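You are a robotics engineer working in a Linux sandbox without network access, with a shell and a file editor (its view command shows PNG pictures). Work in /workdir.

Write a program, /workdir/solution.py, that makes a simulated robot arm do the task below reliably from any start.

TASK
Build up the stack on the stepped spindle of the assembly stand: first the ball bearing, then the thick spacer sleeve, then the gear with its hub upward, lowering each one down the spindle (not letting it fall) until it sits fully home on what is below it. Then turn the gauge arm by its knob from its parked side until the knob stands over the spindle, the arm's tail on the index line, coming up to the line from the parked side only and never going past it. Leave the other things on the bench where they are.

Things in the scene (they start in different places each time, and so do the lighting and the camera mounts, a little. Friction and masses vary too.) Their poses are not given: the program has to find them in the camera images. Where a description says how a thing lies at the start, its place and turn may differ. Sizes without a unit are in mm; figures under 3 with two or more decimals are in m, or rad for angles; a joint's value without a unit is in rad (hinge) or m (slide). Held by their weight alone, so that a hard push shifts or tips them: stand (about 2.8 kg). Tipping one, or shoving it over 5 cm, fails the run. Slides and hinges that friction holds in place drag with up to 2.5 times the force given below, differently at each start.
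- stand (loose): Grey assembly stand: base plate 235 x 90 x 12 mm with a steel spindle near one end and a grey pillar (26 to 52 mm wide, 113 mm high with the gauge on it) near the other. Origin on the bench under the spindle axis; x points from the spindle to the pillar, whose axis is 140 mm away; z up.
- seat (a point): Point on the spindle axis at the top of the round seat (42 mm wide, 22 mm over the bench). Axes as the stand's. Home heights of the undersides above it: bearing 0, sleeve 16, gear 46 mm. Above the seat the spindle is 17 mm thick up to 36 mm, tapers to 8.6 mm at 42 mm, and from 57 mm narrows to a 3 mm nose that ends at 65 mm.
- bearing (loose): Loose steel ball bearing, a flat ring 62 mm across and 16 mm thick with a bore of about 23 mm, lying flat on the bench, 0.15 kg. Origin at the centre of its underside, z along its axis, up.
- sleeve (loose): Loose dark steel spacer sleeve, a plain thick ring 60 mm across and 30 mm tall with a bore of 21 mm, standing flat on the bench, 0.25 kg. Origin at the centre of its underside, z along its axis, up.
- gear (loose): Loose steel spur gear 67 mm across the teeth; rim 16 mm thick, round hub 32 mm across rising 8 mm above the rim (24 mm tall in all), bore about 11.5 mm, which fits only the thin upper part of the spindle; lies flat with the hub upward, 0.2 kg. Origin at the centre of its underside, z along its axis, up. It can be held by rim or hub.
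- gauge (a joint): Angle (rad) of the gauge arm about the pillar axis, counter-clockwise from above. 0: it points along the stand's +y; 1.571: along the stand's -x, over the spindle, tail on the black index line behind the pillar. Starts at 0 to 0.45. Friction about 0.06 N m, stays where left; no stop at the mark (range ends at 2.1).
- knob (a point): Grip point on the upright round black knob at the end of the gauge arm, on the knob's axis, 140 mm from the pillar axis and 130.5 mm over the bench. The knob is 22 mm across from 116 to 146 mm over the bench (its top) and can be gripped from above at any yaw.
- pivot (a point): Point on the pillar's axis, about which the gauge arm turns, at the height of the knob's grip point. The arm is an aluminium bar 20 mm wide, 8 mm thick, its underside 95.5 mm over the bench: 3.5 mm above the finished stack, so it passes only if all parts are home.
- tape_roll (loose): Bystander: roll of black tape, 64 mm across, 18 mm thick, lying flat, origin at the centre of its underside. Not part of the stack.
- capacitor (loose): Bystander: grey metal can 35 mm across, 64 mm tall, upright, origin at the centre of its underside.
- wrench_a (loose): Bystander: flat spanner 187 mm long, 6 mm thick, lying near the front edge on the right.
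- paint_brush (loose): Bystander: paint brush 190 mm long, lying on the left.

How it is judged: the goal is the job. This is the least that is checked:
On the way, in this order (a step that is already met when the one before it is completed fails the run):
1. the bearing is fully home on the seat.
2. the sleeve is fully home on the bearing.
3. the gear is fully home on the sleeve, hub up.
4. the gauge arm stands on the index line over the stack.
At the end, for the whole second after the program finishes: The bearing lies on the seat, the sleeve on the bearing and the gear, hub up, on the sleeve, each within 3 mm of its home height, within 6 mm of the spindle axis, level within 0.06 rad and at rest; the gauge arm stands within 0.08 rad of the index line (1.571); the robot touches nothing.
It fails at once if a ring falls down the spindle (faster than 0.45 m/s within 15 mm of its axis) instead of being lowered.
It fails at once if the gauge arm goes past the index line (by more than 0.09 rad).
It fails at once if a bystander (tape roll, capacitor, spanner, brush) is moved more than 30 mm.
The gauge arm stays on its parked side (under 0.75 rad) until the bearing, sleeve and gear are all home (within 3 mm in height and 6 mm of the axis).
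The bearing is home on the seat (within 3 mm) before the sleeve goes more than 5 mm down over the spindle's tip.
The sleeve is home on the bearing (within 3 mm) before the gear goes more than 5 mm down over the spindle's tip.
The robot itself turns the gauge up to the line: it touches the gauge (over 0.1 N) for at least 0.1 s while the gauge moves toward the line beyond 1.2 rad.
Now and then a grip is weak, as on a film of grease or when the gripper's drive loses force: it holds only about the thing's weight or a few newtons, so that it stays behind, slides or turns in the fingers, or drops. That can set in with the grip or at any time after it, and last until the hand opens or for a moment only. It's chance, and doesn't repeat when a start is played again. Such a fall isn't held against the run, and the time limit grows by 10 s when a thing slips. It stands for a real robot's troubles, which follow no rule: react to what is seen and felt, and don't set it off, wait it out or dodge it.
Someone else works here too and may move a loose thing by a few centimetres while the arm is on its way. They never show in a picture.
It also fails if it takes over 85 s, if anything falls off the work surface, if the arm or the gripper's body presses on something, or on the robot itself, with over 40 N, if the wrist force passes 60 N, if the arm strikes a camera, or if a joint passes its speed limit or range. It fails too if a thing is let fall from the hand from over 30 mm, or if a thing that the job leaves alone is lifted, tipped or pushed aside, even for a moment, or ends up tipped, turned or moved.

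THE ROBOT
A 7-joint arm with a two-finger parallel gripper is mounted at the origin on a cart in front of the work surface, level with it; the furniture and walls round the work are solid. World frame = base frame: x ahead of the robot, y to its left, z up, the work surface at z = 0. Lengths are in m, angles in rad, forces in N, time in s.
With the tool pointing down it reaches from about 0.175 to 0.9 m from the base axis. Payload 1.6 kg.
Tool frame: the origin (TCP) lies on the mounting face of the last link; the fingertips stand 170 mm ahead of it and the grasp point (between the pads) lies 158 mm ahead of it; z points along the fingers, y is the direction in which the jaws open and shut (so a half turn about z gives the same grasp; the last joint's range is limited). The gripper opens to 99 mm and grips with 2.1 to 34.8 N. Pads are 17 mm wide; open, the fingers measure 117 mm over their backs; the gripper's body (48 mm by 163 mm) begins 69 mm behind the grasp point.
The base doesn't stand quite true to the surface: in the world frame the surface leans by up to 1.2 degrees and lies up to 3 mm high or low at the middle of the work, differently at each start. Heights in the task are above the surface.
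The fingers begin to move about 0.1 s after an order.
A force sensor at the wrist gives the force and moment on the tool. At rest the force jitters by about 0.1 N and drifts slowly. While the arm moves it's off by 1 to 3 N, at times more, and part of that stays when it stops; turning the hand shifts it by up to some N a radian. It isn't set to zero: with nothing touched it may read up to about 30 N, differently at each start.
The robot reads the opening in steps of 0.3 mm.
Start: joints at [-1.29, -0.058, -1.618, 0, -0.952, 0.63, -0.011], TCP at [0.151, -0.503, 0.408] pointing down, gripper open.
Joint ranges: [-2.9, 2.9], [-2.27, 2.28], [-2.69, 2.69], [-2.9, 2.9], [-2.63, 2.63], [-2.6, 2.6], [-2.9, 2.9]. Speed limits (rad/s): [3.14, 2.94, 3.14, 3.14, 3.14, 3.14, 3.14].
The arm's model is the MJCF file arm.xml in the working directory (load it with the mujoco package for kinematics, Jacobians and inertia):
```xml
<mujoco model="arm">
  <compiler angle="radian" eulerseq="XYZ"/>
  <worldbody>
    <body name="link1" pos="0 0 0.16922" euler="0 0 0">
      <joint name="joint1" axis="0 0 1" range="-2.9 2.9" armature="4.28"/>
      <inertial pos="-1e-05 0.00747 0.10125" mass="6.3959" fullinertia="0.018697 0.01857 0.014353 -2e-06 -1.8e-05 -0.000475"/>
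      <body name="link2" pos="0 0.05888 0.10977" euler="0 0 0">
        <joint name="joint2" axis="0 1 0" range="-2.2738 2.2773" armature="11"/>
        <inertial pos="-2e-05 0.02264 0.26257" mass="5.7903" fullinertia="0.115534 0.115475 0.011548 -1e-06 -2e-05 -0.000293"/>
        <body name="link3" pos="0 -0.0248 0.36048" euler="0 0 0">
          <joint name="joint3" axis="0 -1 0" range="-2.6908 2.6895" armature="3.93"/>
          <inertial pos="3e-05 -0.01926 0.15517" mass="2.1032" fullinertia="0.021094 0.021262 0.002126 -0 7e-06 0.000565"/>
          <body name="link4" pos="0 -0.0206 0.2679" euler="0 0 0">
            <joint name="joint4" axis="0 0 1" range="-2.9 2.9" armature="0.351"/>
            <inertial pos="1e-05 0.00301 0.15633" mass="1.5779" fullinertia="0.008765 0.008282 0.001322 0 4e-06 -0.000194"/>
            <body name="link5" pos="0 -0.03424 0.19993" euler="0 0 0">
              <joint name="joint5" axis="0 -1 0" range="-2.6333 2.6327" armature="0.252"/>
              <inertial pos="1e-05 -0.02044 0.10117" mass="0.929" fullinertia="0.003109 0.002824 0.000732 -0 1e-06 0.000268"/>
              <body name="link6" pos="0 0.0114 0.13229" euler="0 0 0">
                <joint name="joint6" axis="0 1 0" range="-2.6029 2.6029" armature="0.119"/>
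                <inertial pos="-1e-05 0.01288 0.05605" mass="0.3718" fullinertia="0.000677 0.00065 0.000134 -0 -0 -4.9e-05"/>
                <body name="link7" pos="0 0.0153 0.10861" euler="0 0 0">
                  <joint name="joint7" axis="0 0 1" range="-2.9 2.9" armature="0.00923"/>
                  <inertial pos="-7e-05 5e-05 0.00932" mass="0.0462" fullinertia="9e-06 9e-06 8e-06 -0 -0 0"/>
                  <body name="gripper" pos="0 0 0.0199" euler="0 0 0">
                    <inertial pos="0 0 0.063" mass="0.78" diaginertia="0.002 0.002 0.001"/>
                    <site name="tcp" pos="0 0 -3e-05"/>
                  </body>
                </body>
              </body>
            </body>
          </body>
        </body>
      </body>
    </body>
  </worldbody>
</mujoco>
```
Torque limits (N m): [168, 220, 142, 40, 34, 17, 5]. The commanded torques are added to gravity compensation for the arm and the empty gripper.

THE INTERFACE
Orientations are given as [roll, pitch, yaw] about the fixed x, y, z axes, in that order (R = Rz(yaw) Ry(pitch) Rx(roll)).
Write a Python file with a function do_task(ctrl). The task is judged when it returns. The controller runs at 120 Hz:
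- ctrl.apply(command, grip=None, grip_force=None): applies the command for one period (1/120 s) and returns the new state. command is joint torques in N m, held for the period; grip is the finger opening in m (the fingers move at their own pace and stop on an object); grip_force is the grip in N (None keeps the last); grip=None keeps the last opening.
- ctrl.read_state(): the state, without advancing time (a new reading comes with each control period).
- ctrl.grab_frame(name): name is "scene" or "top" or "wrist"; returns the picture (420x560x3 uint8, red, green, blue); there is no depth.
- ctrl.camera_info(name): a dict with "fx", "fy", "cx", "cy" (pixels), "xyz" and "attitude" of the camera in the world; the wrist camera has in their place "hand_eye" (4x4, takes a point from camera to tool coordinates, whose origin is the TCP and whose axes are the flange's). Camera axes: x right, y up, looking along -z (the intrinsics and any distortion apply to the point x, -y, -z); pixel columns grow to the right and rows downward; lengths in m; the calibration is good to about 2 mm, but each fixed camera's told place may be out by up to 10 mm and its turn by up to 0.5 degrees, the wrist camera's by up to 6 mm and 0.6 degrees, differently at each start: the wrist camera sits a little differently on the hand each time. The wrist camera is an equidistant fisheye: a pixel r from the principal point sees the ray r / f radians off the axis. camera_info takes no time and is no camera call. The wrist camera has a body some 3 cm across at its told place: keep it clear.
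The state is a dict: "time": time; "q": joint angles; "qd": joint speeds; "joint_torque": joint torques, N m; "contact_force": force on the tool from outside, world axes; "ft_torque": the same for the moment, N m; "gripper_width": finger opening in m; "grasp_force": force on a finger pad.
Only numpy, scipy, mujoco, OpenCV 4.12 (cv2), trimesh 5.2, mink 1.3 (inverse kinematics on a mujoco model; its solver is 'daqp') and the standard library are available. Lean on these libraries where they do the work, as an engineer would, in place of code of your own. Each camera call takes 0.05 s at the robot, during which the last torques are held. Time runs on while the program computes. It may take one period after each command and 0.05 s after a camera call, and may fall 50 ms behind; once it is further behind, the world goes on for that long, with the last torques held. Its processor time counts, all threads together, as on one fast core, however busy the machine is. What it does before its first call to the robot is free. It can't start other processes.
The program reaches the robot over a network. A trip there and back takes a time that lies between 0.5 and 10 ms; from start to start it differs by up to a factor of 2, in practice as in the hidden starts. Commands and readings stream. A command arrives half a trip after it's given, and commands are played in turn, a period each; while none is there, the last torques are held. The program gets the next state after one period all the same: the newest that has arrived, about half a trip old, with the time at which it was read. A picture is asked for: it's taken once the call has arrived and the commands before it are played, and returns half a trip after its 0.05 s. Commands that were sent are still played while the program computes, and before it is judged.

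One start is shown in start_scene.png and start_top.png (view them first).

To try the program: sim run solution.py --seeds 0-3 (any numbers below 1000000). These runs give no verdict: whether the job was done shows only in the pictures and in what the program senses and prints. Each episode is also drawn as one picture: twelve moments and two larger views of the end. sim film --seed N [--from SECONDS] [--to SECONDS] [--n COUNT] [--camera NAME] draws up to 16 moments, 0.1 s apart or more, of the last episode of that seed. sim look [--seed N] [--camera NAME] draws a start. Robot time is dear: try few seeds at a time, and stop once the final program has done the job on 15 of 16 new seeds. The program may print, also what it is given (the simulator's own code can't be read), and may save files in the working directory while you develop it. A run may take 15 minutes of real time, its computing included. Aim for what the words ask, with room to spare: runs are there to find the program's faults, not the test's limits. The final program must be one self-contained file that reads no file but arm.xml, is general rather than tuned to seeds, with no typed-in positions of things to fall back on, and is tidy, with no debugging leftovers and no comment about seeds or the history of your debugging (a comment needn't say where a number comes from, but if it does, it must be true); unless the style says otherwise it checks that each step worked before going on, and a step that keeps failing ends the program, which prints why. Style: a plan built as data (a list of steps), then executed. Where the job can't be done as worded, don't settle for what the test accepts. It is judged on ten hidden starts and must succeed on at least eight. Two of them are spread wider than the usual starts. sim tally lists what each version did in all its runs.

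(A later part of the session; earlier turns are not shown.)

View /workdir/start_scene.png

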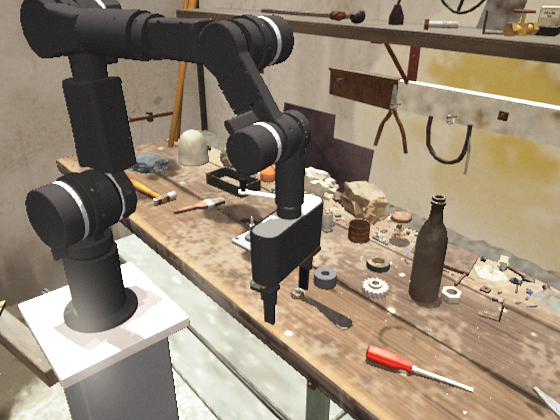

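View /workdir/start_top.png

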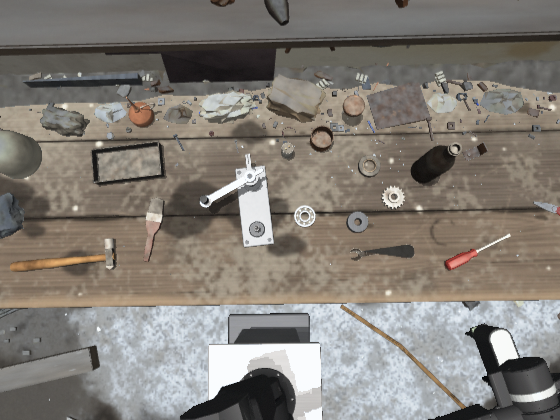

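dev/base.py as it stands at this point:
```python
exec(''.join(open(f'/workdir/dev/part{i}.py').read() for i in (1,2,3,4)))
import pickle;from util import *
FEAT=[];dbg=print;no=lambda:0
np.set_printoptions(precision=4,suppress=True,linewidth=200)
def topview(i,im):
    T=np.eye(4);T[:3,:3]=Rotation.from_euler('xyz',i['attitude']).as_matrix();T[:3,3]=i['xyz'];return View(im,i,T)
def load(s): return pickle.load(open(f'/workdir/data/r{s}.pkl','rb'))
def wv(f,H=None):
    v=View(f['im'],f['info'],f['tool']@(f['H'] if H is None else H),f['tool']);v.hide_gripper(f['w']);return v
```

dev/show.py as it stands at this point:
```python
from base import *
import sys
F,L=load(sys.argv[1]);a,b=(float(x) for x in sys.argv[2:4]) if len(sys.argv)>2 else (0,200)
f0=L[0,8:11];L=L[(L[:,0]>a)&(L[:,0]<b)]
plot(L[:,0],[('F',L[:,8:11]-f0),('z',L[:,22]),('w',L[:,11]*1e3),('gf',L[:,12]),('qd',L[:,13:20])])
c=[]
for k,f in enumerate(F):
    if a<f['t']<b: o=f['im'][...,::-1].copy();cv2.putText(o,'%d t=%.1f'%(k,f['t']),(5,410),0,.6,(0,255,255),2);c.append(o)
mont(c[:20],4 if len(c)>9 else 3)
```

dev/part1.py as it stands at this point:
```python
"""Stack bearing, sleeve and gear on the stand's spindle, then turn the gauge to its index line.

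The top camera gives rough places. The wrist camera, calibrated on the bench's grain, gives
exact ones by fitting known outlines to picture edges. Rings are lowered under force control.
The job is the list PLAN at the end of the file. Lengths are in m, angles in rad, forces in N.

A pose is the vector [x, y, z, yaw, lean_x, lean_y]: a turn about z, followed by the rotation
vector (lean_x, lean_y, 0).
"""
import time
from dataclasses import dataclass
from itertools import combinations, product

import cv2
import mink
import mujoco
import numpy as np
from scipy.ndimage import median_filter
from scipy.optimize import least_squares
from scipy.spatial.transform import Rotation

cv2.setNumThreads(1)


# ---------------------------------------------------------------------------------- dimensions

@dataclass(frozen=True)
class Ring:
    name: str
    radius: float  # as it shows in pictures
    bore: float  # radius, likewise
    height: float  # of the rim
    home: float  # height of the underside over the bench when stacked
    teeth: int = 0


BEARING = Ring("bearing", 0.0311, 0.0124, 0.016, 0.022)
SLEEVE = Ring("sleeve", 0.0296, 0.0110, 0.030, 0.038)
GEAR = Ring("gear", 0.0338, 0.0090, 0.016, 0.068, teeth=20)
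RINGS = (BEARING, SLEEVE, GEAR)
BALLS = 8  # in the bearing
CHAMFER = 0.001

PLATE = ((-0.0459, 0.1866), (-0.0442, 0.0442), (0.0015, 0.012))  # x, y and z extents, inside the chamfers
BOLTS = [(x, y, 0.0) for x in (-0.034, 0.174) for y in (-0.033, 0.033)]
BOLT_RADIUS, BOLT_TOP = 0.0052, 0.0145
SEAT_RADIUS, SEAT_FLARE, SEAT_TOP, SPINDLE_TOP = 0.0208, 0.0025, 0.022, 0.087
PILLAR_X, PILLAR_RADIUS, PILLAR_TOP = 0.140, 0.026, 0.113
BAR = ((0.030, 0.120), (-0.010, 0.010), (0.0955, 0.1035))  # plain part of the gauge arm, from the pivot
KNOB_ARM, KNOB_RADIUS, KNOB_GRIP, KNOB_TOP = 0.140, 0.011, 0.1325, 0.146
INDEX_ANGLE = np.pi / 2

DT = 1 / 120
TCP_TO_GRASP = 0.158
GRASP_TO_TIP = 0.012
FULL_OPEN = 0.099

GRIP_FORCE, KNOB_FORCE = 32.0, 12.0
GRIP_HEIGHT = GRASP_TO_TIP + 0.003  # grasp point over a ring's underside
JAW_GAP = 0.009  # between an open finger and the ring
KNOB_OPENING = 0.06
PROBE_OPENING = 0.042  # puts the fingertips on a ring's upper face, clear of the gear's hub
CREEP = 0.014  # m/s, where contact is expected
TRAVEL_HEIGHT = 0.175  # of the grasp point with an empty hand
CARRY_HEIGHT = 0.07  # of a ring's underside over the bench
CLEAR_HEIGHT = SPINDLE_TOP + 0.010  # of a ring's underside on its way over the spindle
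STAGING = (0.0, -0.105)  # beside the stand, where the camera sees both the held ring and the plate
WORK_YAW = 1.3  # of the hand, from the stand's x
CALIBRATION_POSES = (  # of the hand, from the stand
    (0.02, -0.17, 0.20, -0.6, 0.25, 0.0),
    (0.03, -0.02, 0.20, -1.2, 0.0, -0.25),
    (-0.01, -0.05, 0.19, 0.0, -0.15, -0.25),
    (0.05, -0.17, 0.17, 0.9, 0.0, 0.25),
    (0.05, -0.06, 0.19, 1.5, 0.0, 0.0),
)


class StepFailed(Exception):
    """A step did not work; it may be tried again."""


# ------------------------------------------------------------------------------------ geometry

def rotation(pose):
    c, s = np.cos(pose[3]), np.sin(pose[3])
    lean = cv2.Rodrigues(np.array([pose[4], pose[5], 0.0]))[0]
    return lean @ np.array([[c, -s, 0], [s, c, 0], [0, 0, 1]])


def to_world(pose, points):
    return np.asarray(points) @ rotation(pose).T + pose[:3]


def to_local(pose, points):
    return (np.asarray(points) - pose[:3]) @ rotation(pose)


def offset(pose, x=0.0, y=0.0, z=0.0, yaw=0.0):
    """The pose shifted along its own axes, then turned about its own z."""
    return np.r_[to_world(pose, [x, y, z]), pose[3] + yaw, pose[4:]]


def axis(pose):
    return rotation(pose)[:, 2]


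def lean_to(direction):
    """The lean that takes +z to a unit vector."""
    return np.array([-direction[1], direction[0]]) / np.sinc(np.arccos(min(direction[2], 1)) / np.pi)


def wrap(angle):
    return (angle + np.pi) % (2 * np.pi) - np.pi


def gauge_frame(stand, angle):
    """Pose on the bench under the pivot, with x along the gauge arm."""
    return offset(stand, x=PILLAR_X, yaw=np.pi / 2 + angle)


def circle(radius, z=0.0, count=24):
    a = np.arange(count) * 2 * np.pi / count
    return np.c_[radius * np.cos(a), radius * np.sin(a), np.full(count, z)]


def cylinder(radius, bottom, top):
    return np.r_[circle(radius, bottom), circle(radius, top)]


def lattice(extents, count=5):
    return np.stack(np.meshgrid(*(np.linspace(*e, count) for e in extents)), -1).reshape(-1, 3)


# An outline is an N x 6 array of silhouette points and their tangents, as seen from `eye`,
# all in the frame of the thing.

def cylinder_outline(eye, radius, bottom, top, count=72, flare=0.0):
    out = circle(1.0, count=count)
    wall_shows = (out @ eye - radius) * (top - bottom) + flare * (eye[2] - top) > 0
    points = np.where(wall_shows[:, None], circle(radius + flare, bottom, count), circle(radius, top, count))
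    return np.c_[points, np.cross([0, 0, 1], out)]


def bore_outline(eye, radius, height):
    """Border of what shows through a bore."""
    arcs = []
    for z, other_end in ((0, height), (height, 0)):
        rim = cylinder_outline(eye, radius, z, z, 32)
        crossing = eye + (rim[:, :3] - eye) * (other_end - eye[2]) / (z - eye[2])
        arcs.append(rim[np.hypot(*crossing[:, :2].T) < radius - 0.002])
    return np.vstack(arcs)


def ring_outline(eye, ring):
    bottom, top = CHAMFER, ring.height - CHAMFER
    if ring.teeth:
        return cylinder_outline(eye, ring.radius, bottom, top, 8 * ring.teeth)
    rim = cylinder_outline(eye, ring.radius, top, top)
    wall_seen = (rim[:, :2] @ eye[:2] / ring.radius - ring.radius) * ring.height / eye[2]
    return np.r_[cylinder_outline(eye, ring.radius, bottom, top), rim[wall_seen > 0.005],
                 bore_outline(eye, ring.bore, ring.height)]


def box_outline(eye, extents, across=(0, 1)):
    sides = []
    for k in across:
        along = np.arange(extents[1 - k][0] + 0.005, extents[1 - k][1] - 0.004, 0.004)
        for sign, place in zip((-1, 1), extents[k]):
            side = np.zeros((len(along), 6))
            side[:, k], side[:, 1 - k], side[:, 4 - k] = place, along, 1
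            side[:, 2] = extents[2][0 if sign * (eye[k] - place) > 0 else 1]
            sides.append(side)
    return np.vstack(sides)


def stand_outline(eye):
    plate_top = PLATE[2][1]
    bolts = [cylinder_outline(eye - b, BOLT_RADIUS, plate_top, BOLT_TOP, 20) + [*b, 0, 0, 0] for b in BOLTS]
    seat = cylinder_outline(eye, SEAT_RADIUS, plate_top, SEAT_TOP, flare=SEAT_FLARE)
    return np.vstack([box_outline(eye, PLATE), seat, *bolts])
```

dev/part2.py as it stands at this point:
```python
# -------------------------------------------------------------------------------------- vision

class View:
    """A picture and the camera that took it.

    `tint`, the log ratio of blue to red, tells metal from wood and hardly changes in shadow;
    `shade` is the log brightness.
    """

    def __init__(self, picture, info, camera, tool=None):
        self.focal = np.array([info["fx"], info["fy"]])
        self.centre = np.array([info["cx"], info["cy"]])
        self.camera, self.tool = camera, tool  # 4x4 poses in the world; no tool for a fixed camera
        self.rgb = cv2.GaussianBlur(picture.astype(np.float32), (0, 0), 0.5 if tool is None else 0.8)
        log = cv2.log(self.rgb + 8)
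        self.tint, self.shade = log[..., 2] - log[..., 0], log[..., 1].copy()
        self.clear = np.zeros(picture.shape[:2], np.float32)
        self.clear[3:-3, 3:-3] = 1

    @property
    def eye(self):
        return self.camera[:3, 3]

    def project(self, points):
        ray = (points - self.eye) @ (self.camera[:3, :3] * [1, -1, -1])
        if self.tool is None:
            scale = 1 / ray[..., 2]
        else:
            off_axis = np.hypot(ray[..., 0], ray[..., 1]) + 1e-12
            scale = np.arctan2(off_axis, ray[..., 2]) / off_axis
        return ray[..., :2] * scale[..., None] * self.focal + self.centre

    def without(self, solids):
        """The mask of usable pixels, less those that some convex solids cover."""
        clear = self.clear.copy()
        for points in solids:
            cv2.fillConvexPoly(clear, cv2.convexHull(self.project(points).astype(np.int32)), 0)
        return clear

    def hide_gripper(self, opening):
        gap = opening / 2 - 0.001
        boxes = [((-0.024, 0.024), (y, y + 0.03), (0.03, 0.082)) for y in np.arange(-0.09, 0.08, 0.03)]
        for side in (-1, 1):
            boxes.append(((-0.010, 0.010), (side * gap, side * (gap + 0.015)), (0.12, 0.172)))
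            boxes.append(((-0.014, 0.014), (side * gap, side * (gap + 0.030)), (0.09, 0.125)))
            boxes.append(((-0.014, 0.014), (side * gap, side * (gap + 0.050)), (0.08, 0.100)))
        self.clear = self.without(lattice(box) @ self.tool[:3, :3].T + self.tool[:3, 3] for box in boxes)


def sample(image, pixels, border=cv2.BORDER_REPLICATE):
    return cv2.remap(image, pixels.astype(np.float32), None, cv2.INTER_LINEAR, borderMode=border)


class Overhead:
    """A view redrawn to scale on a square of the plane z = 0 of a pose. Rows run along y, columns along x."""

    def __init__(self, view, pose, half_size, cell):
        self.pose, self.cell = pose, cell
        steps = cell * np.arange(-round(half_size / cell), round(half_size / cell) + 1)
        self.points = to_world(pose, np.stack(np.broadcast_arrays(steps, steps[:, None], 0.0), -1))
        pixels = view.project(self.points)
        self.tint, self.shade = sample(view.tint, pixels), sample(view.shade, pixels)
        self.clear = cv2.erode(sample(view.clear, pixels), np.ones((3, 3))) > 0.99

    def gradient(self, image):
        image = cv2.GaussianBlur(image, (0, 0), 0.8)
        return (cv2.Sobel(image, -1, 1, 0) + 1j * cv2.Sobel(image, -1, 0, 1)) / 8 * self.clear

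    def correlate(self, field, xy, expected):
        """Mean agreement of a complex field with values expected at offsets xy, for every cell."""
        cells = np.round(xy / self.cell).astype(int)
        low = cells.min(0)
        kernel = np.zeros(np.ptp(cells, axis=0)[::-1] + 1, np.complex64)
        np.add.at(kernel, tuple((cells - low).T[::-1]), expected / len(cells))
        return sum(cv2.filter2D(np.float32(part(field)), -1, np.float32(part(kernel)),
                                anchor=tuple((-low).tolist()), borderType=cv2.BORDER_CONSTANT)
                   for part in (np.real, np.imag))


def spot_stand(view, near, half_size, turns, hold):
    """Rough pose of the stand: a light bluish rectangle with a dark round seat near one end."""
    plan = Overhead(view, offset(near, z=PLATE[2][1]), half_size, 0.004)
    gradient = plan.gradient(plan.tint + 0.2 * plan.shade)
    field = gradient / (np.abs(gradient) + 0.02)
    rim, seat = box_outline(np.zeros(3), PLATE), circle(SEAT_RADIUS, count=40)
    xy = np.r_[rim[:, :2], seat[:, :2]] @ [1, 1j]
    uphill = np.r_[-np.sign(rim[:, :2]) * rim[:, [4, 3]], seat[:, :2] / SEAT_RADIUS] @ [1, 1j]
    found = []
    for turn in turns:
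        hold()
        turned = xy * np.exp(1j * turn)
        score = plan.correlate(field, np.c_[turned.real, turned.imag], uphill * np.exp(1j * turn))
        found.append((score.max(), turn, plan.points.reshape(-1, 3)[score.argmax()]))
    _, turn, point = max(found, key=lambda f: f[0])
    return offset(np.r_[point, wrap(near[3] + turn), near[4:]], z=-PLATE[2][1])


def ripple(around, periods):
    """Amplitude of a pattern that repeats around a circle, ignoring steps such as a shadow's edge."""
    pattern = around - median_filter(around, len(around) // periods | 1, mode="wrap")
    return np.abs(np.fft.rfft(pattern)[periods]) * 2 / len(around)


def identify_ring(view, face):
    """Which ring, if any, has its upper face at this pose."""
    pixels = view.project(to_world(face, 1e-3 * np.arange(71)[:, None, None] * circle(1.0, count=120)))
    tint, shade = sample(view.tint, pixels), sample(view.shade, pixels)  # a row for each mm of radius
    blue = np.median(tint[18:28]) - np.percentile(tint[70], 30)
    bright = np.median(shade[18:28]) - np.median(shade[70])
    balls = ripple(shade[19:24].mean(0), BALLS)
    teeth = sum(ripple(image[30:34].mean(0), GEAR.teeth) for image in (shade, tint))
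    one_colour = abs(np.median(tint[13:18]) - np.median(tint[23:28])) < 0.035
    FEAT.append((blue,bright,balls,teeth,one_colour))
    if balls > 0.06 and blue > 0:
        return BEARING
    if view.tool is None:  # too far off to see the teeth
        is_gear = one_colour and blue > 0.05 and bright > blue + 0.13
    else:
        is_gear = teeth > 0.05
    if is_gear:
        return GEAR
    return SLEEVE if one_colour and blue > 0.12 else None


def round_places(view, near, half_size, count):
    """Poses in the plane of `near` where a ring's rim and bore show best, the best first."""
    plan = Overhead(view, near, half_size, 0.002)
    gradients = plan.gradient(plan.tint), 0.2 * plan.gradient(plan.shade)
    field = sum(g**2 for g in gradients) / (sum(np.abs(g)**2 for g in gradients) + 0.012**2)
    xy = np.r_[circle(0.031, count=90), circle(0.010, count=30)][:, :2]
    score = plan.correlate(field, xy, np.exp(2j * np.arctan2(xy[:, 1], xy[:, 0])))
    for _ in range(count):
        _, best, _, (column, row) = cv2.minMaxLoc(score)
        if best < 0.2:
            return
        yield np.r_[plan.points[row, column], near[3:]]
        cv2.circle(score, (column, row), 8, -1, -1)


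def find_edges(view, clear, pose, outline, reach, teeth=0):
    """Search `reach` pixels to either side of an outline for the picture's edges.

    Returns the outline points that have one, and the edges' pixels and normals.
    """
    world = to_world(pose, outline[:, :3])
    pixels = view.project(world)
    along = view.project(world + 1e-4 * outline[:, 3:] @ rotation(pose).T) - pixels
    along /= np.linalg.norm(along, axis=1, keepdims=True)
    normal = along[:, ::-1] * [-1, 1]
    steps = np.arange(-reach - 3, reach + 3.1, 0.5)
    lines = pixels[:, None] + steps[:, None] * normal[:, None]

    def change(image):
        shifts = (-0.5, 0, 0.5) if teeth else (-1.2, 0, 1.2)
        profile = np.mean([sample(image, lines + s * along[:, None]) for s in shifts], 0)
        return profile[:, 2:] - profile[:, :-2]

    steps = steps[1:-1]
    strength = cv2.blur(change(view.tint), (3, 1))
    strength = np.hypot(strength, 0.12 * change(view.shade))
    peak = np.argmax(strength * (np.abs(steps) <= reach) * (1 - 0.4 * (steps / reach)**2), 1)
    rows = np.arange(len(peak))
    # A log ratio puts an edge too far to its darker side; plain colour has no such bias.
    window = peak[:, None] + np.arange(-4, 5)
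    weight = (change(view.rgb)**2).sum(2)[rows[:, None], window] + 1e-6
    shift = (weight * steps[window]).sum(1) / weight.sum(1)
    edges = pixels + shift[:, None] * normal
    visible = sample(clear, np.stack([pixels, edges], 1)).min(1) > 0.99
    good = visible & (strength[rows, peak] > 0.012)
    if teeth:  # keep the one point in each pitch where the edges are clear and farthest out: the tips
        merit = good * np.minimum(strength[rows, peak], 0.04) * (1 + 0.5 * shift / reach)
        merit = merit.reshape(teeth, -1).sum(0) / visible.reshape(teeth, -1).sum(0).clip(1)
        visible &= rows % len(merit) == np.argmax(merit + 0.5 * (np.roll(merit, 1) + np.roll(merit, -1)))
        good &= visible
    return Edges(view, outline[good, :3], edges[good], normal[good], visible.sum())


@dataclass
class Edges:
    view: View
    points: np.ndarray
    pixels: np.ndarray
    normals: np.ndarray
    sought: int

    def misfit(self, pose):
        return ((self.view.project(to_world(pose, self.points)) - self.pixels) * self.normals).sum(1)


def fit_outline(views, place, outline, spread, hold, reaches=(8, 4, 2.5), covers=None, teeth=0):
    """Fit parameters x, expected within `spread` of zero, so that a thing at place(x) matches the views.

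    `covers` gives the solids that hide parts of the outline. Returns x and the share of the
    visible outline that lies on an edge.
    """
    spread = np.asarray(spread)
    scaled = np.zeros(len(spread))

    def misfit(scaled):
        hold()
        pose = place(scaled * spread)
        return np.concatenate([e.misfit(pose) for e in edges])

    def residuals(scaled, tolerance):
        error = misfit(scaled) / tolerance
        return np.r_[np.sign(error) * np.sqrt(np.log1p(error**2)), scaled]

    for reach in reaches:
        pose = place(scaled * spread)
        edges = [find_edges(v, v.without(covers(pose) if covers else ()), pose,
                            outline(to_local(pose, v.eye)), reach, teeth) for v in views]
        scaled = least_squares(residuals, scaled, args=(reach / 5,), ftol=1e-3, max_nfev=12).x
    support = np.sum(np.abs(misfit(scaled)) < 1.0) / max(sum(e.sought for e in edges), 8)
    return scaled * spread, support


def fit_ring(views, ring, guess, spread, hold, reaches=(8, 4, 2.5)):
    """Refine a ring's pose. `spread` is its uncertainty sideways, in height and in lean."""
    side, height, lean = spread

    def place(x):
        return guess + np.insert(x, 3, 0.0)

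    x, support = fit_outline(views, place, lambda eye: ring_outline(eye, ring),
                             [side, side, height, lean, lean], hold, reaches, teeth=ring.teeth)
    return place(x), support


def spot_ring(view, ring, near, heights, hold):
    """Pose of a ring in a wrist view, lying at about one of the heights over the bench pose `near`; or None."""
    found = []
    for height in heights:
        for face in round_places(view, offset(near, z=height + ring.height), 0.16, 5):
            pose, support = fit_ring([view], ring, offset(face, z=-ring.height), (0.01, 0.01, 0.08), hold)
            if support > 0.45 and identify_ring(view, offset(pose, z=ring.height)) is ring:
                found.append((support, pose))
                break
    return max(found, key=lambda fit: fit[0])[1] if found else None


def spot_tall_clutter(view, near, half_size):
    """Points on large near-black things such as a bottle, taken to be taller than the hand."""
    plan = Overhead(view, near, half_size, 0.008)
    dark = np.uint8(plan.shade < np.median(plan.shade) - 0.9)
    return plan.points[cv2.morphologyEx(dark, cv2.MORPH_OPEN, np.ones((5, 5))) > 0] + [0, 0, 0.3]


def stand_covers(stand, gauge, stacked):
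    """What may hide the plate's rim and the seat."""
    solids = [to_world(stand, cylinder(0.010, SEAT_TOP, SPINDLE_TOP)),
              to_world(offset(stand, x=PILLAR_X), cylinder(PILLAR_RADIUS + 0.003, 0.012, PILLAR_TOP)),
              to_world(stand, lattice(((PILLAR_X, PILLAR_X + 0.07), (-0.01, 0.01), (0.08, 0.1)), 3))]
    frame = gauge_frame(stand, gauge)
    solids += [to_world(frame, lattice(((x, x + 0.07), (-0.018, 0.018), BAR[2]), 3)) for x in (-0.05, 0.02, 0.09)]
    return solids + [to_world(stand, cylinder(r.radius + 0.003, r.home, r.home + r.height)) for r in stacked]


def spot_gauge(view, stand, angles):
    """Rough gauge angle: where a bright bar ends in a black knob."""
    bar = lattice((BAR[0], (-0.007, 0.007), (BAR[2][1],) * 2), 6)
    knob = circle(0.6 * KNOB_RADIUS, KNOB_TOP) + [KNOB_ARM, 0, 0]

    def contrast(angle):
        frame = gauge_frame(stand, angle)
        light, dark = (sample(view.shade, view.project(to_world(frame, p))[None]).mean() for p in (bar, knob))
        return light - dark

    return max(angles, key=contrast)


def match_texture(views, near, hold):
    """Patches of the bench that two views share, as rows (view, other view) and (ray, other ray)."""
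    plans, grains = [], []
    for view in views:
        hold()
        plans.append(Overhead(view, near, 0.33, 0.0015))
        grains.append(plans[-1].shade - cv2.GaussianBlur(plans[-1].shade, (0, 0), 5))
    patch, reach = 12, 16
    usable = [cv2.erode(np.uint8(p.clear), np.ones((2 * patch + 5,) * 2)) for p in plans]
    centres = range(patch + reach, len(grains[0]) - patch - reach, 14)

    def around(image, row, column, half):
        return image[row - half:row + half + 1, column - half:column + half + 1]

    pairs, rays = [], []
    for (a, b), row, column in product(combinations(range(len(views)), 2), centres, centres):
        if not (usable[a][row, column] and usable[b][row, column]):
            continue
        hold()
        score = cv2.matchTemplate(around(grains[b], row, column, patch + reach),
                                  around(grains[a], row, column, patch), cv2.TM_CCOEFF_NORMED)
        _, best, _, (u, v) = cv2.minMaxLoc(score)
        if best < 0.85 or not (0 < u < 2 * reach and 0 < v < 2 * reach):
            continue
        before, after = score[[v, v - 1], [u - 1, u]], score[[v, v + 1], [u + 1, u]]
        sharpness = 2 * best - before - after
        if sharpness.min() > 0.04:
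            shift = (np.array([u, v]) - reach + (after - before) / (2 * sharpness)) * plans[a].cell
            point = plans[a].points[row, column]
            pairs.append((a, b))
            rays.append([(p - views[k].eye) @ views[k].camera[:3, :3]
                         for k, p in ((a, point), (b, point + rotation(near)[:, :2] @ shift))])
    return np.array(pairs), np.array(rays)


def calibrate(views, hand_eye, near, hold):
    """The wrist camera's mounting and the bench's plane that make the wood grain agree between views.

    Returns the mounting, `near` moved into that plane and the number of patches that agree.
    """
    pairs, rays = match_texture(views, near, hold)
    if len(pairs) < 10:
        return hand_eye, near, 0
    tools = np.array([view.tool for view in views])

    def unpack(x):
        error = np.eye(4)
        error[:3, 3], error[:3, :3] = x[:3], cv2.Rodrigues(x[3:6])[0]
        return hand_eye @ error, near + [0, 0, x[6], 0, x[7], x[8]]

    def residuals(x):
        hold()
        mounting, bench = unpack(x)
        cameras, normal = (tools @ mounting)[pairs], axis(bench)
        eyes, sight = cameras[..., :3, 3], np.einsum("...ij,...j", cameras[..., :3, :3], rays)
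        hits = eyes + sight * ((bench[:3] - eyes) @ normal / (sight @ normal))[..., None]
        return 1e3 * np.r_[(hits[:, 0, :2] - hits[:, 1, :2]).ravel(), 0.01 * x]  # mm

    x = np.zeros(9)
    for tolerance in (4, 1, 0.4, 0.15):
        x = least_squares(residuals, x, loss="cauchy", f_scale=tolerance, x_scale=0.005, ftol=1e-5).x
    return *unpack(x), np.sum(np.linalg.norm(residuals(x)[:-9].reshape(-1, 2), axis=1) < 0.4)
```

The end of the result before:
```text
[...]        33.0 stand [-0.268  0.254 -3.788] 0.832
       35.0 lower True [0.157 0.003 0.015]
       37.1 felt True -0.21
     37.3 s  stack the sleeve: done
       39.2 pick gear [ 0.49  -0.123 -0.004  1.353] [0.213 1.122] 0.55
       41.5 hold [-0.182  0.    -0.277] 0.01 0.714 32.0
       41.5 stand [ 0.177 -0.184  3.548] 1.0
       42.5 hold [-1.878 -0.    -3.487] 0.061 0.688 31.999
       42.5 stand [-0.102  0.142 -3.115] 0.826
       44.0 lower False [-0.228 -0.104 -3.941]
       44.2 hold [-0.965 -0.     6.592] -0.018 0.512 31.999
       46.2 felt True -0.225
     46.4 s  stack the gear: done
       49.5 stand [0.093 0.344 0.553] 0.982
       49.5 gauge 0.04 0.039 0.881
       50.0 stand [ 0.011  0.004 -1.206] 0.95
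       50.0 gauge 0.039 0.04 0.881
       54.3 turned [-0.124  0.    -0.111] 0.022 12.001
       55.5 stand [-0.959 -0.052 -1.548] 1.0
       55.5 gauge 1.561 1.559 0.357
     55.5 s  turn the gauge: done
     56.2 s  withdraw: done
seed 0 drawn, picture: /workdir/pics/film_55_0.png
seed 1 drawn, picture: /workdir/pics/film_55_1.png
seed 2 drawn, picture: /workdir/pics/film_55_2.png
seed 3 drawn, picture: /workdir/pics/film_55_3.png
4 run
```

```bash
cd /workdir/dev; cat > t8.py <<'E'
from base import *
out=[]
for s,t in ((2,30.1),(3,39.2)):
    F,L=load(s);k=max(i for i,f in enumerate(F) if f['t']<t);p=F[k+1]['places']['gear']
    for j in (k-1,k):
        v=wv(F[j]);face=offset(p,z=.016)
        sh=sample(v.shade,v.project(to_world(face,1e-3*np.arange(30,34)[:,None,None]*circle(1.,count=240)))).mean(0);print((abs(np.fft.rfft(sh))/120)[16:25].round(2))
        g=np.arange(-200,200)*.00022;out.append(sample(v.rgb,v.project(to_world(face,np.stack(np.broadcast_arrays(g,g[:,None],0.),-1))))[...,::-1].astype('u1'))
mont(out,4)
E
python t8.py; cp ../m.png ../m2.png; python show.py 0 39 44
```

View /workdir/m2.png

View /workdir/g.png

```text
[0.03 0.16 0.17 0.12 0.04 0.02 0.01 0.02 0.01]
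[0.04 0.19 0.2  0.09 0.03 0.02 0.01 0.01 0.02]
[0.03 0.12 0.16 0.1  0.06 0.03 0.02 0.02 0.02]
[0.07 0.12 0.15 0.1  0.07 0.04 0.02 0.04 0.04]
```

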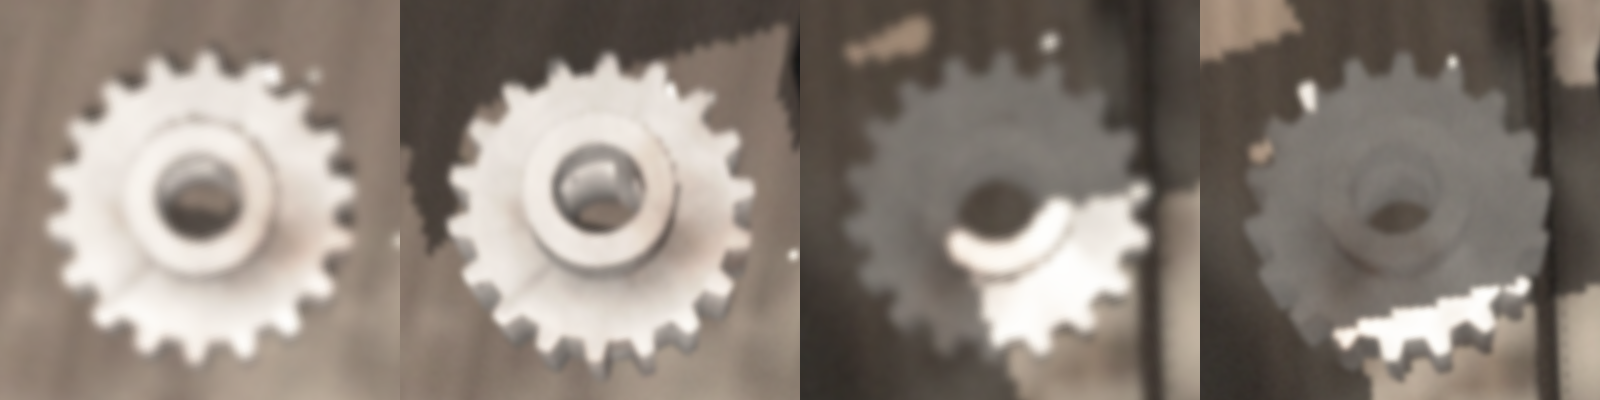

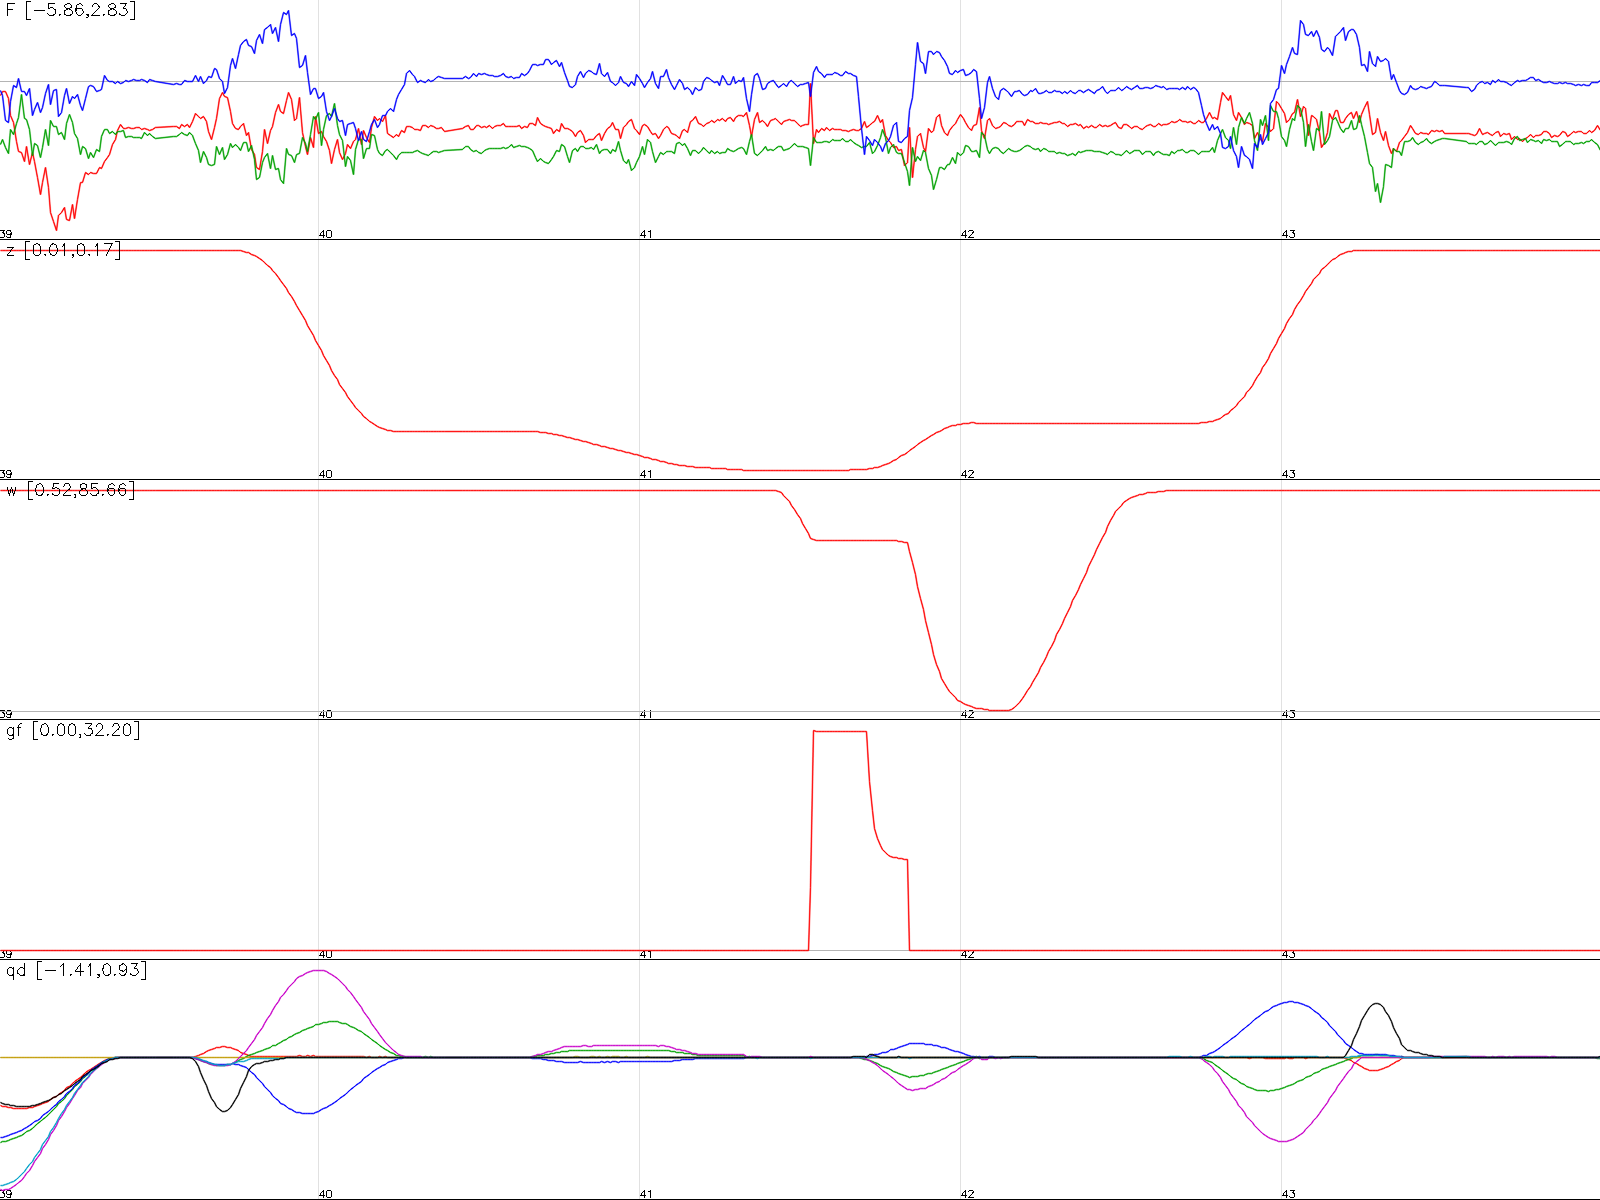

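```bash
cd /workdir/dev; cat > ed.py <<'E'
def sub(n,a,b):
    t=open(f'part{n}.py').read();assert t.count(a)==1,(a,t.count(a));open(f'part{n}.py','w').write(t.replace(a,b))
def span(n,a,b,new):
    t=open(f'part{n}.py').read();i=t.index(a);j=t.index(b,i);open(f'part{n}.py','w').write(t[:i]+new+t[j:])
E
python - <<'E'
from ed import *
sub(1,"teeth=20","teeth=18");sub(1,"8 * ring.teeth","12 * ring.teeth")
sub(1,"    teeth: int = 0\n","    teeth: int = 0  # roughly: they are unevenly spaced\n")
span(2,"    if teeth:  # keep","    return Edges",'''    sought = visible.sum()
    if teeth:  # only the tips lie on the outline: the clear edges that are farthest out in their pitch
        good &= strength[rows, peak] > 0.5 * np.percentile(strength[rows, peak], 75)
        outward = np.where(good, shift, -np.inf)
        good &= outward == maximum_filter(outward, len(rows) // teeth + 3, mode="wrap")
        sought *= teeth / len(rows)
''')
sub(2,"normal[good], visible.sum())","normal[good], sought)")
sub(1,"import median_filter","import maximum_filter, median_filter")
sub(2,"np.abs(np.fft.rfft(pattern)[periods]) * 2","np.linalg.norm(np.fft.rfft(pattern)[periods - 1:periods + 2]) * 2")
E
cat > t9.py <<'E'
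from base import *
import base,sys
out=[]
def draw(v,r,p):
    e=find_edges(v,v.clear,p,ring_outline(to_local(p,v.eye),r),4,r.teeth);c=v.project(to_world(p,[0,0,r.height/2]));k=2.2
    o=cv2.warpAffine((v.rgb[...,::-1]+[0,0,40]*(1-v.clear[...,None])).clip(0,255).astype('u1'),np.array([[k,0,170-k*c[0]],[0,k,170-k*c[1]]]),(340,340))
    for q in v.project(to_world(p,ring_outline(to_local(p,v.eye),r)[:,:3])): cv2.circle(o,tuple(((q-c)*k+170.5).astype(int)),0,(255,0,0),-1)
    for q,m in zip(e.pixels,e.misfit(p)): cv2.circle(o,tuple(((q-c)*k+170.5).astype(int)),2,(0,255,0) if abs(m)<1 else (0,0,255),-1)
    out.append(o)
class A: hold=staticmethod(no);state={'grasp_force':0}
for s in map(int,sys.argv[1:]):
    F,L=load(s)
    for f in F:
        if f['name']!='wrist' or f['n']>2 or f['t']<7.6: continue
        r=RINGS[f['n']];v=wv(f)
        if abs(f['w']-2*r.radius)<.004:
            if r is GEAR or s==3 and f['t']<13:
                j=Job.__new__(Job);j.arm=A();j.arm.hand_pose=lambda:f['hand'];j.in_hand=f['in_hand'];print(s,round(f['t'],1),r.name,end=' ');j.see_held(r,v);draw(v,r,offset(f['hand'],*f['in_hand']))
        elif r is GEAR and np.linalg.norm(f['hand'][:2]-f['places'][r.name][:2])<.04:
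            l=to_local(f['stand'],f['places'][r.name][:3]);FEAT.clear();p=spot_ring(v,r,offset(f['stand'],*l[:2]),(0,),no)
            if p is None: print(s,f['t'],'NONE',FEAT);continue
            l=to_local(f['stand'],p[:3]);q,su=fit_ring([v],r,offset(f['stand'],*l[:2]),(.01,0,0),no);print(s,round(f['t'],1),l[2].round(4),q[:2],round(su,2),np.round(FEAT[-1],2))
mont(out,5)
E
python t9.py 0 1 2 3; cp ../m.png ../m2.png;python show.py 3 39 47
```

View /workdir/m2.png

View /workdir/g.png

```text
0 28.9 0.0002 [ 0.4985 -0.3773] 0.89 [0.18 0.61 0.01 0.31 1.  ]
0 33.4 0.0018 [ 0.4986 -0.3773] 0.83 [0.18 0.61 0.01 0.29 1.  ]
0 39.5 0.0012 [ 0.4985 -0.3773] 0.89 [0.19 0.61 0.01 0.32 1.  ]
0 40.4 0.0025 [ 0.4982 -0.3769] 0.67 [0.16 0.49 0.01 0.28 1.  ]
0 43.5 -0.0001 [ 0.4983 -0.377 ] 0.89 [0.18 0.62 0.01 0.31 1.  ]
0 48.2 0.0013 [ 0.4981 -0.377 ] 0.89 [0.18 0.6  0.01 0.28 1.  ]
0 55.4 0.0006 [ 0.4983 -0.3771] 0.89 [0.18 0.61 0.01 0.27 1.  ]
0 57.2 0.004 [ 0.4982 -0.3762] 0.94 [0.17 0.1  0.01 0.26 1.  ]
0 59.4 0.0022 [ 0.498  -0.3766] 0.67 [0.16 0.5  0.01 0.28 1.  ]
0 62.9 gear hold [0.4939 0.     1.6003] 0.021270537272418146 0.968944099378882 0
0 63.9 gear hold [ 1.4591 -0.      2.8012] 0.04344041056124984 0.47500000000000003 0
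1 29.6 0.0007 [ 0.5845 -0.1125] 0.83 [0.16 0.48 0.01 0.21 1.  ]
1 34.8 0.0005 [ 0.5844 -0.1126] 0.78 [0.16 0.48 0.01 0.2  1.  ]
1 41.2 0.0011 [ 0.5845 -0.1125] 0.72 [0.16 0.48 0.02 0.2  1.  ]
1 46.4 0.0017 [ 0.5843 -0.1124] 0.83 [0.16 0.48 0.01 0.22 1.  ]
1 52.8 0.0005 [ 0.5845 -0.1126] 0.78 [0.16 0.48 0.02 0.2  1.  ]
1 58.0 0.001 [ 0.5845 -0.1126] 0.78 [0.16 0.48 0.01 0.2  1.  ]
1 64.6 0.0012 [ 0.5845 -0.1127] 0.83 [0.11 0.18 0.01 0.19 1.  ]
1 65.6 0.001 [ 0.5843 -0.1127] 0.94 [0.13 0.45 0.02 0.22 1.  ]
1 70.8 0.0 [ 0.5844 -0.1128] 0.83 [0.16 0.49 0.01 0.2  1.  ]
1 77.2 0.0003 [ 0.5844 -0.1126] 0.89 [0.13 0.44 0.02 0.2  1.  ]
1 82.4 -0.0014 [ 0.5844 -0.1126] 0.78 [0.16 0.48 0.02 0.19 1.  ]
2 29.2 -0.0017 [ 0.6003 -0.3215] 0.72 [0.16 0.56 0.01 0.3  1.  ]
2 30.0 0.002 [ 0.6005 -0.3207] 0.78 [0.14 0.66 0.01 0.42 1.  ]
2 33.3 gear hold [0.3848 0.     0.9289] 0.02454193270858271 0.9629629629629629 0
2 34.2 gear hold [0.6536 0.     1.4732] 0.027771418142091685 0.6861963190184049 0
3 11.5 bearing hold [ 0.1304 -0.     -6.1417] -0.01881146457967849 0.7710843373493976 0
3 38.2 0.0012 [ 0.489  -0.1227] 0.83 [0.13 0.4  0.01 0.29 1.  ]
3 39.1 0.0059 [ 0.4891 -0.1217] 0.44 [0.12 0.36 0.01 0.26 1.  ]
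3 41.4 gear hold [ 0.1755 -0.      0.4619] 0.028456892171840015 0.7407407407407407 0
3 42.3 gear hold [0.7647 0.     1.6067] -0.002461867918660548 0.7407407407407407 0
3 44.1 gear hold [-1.0155  0.      6.6485] 0.0034887505046556164 0.6666666666666666 0
```

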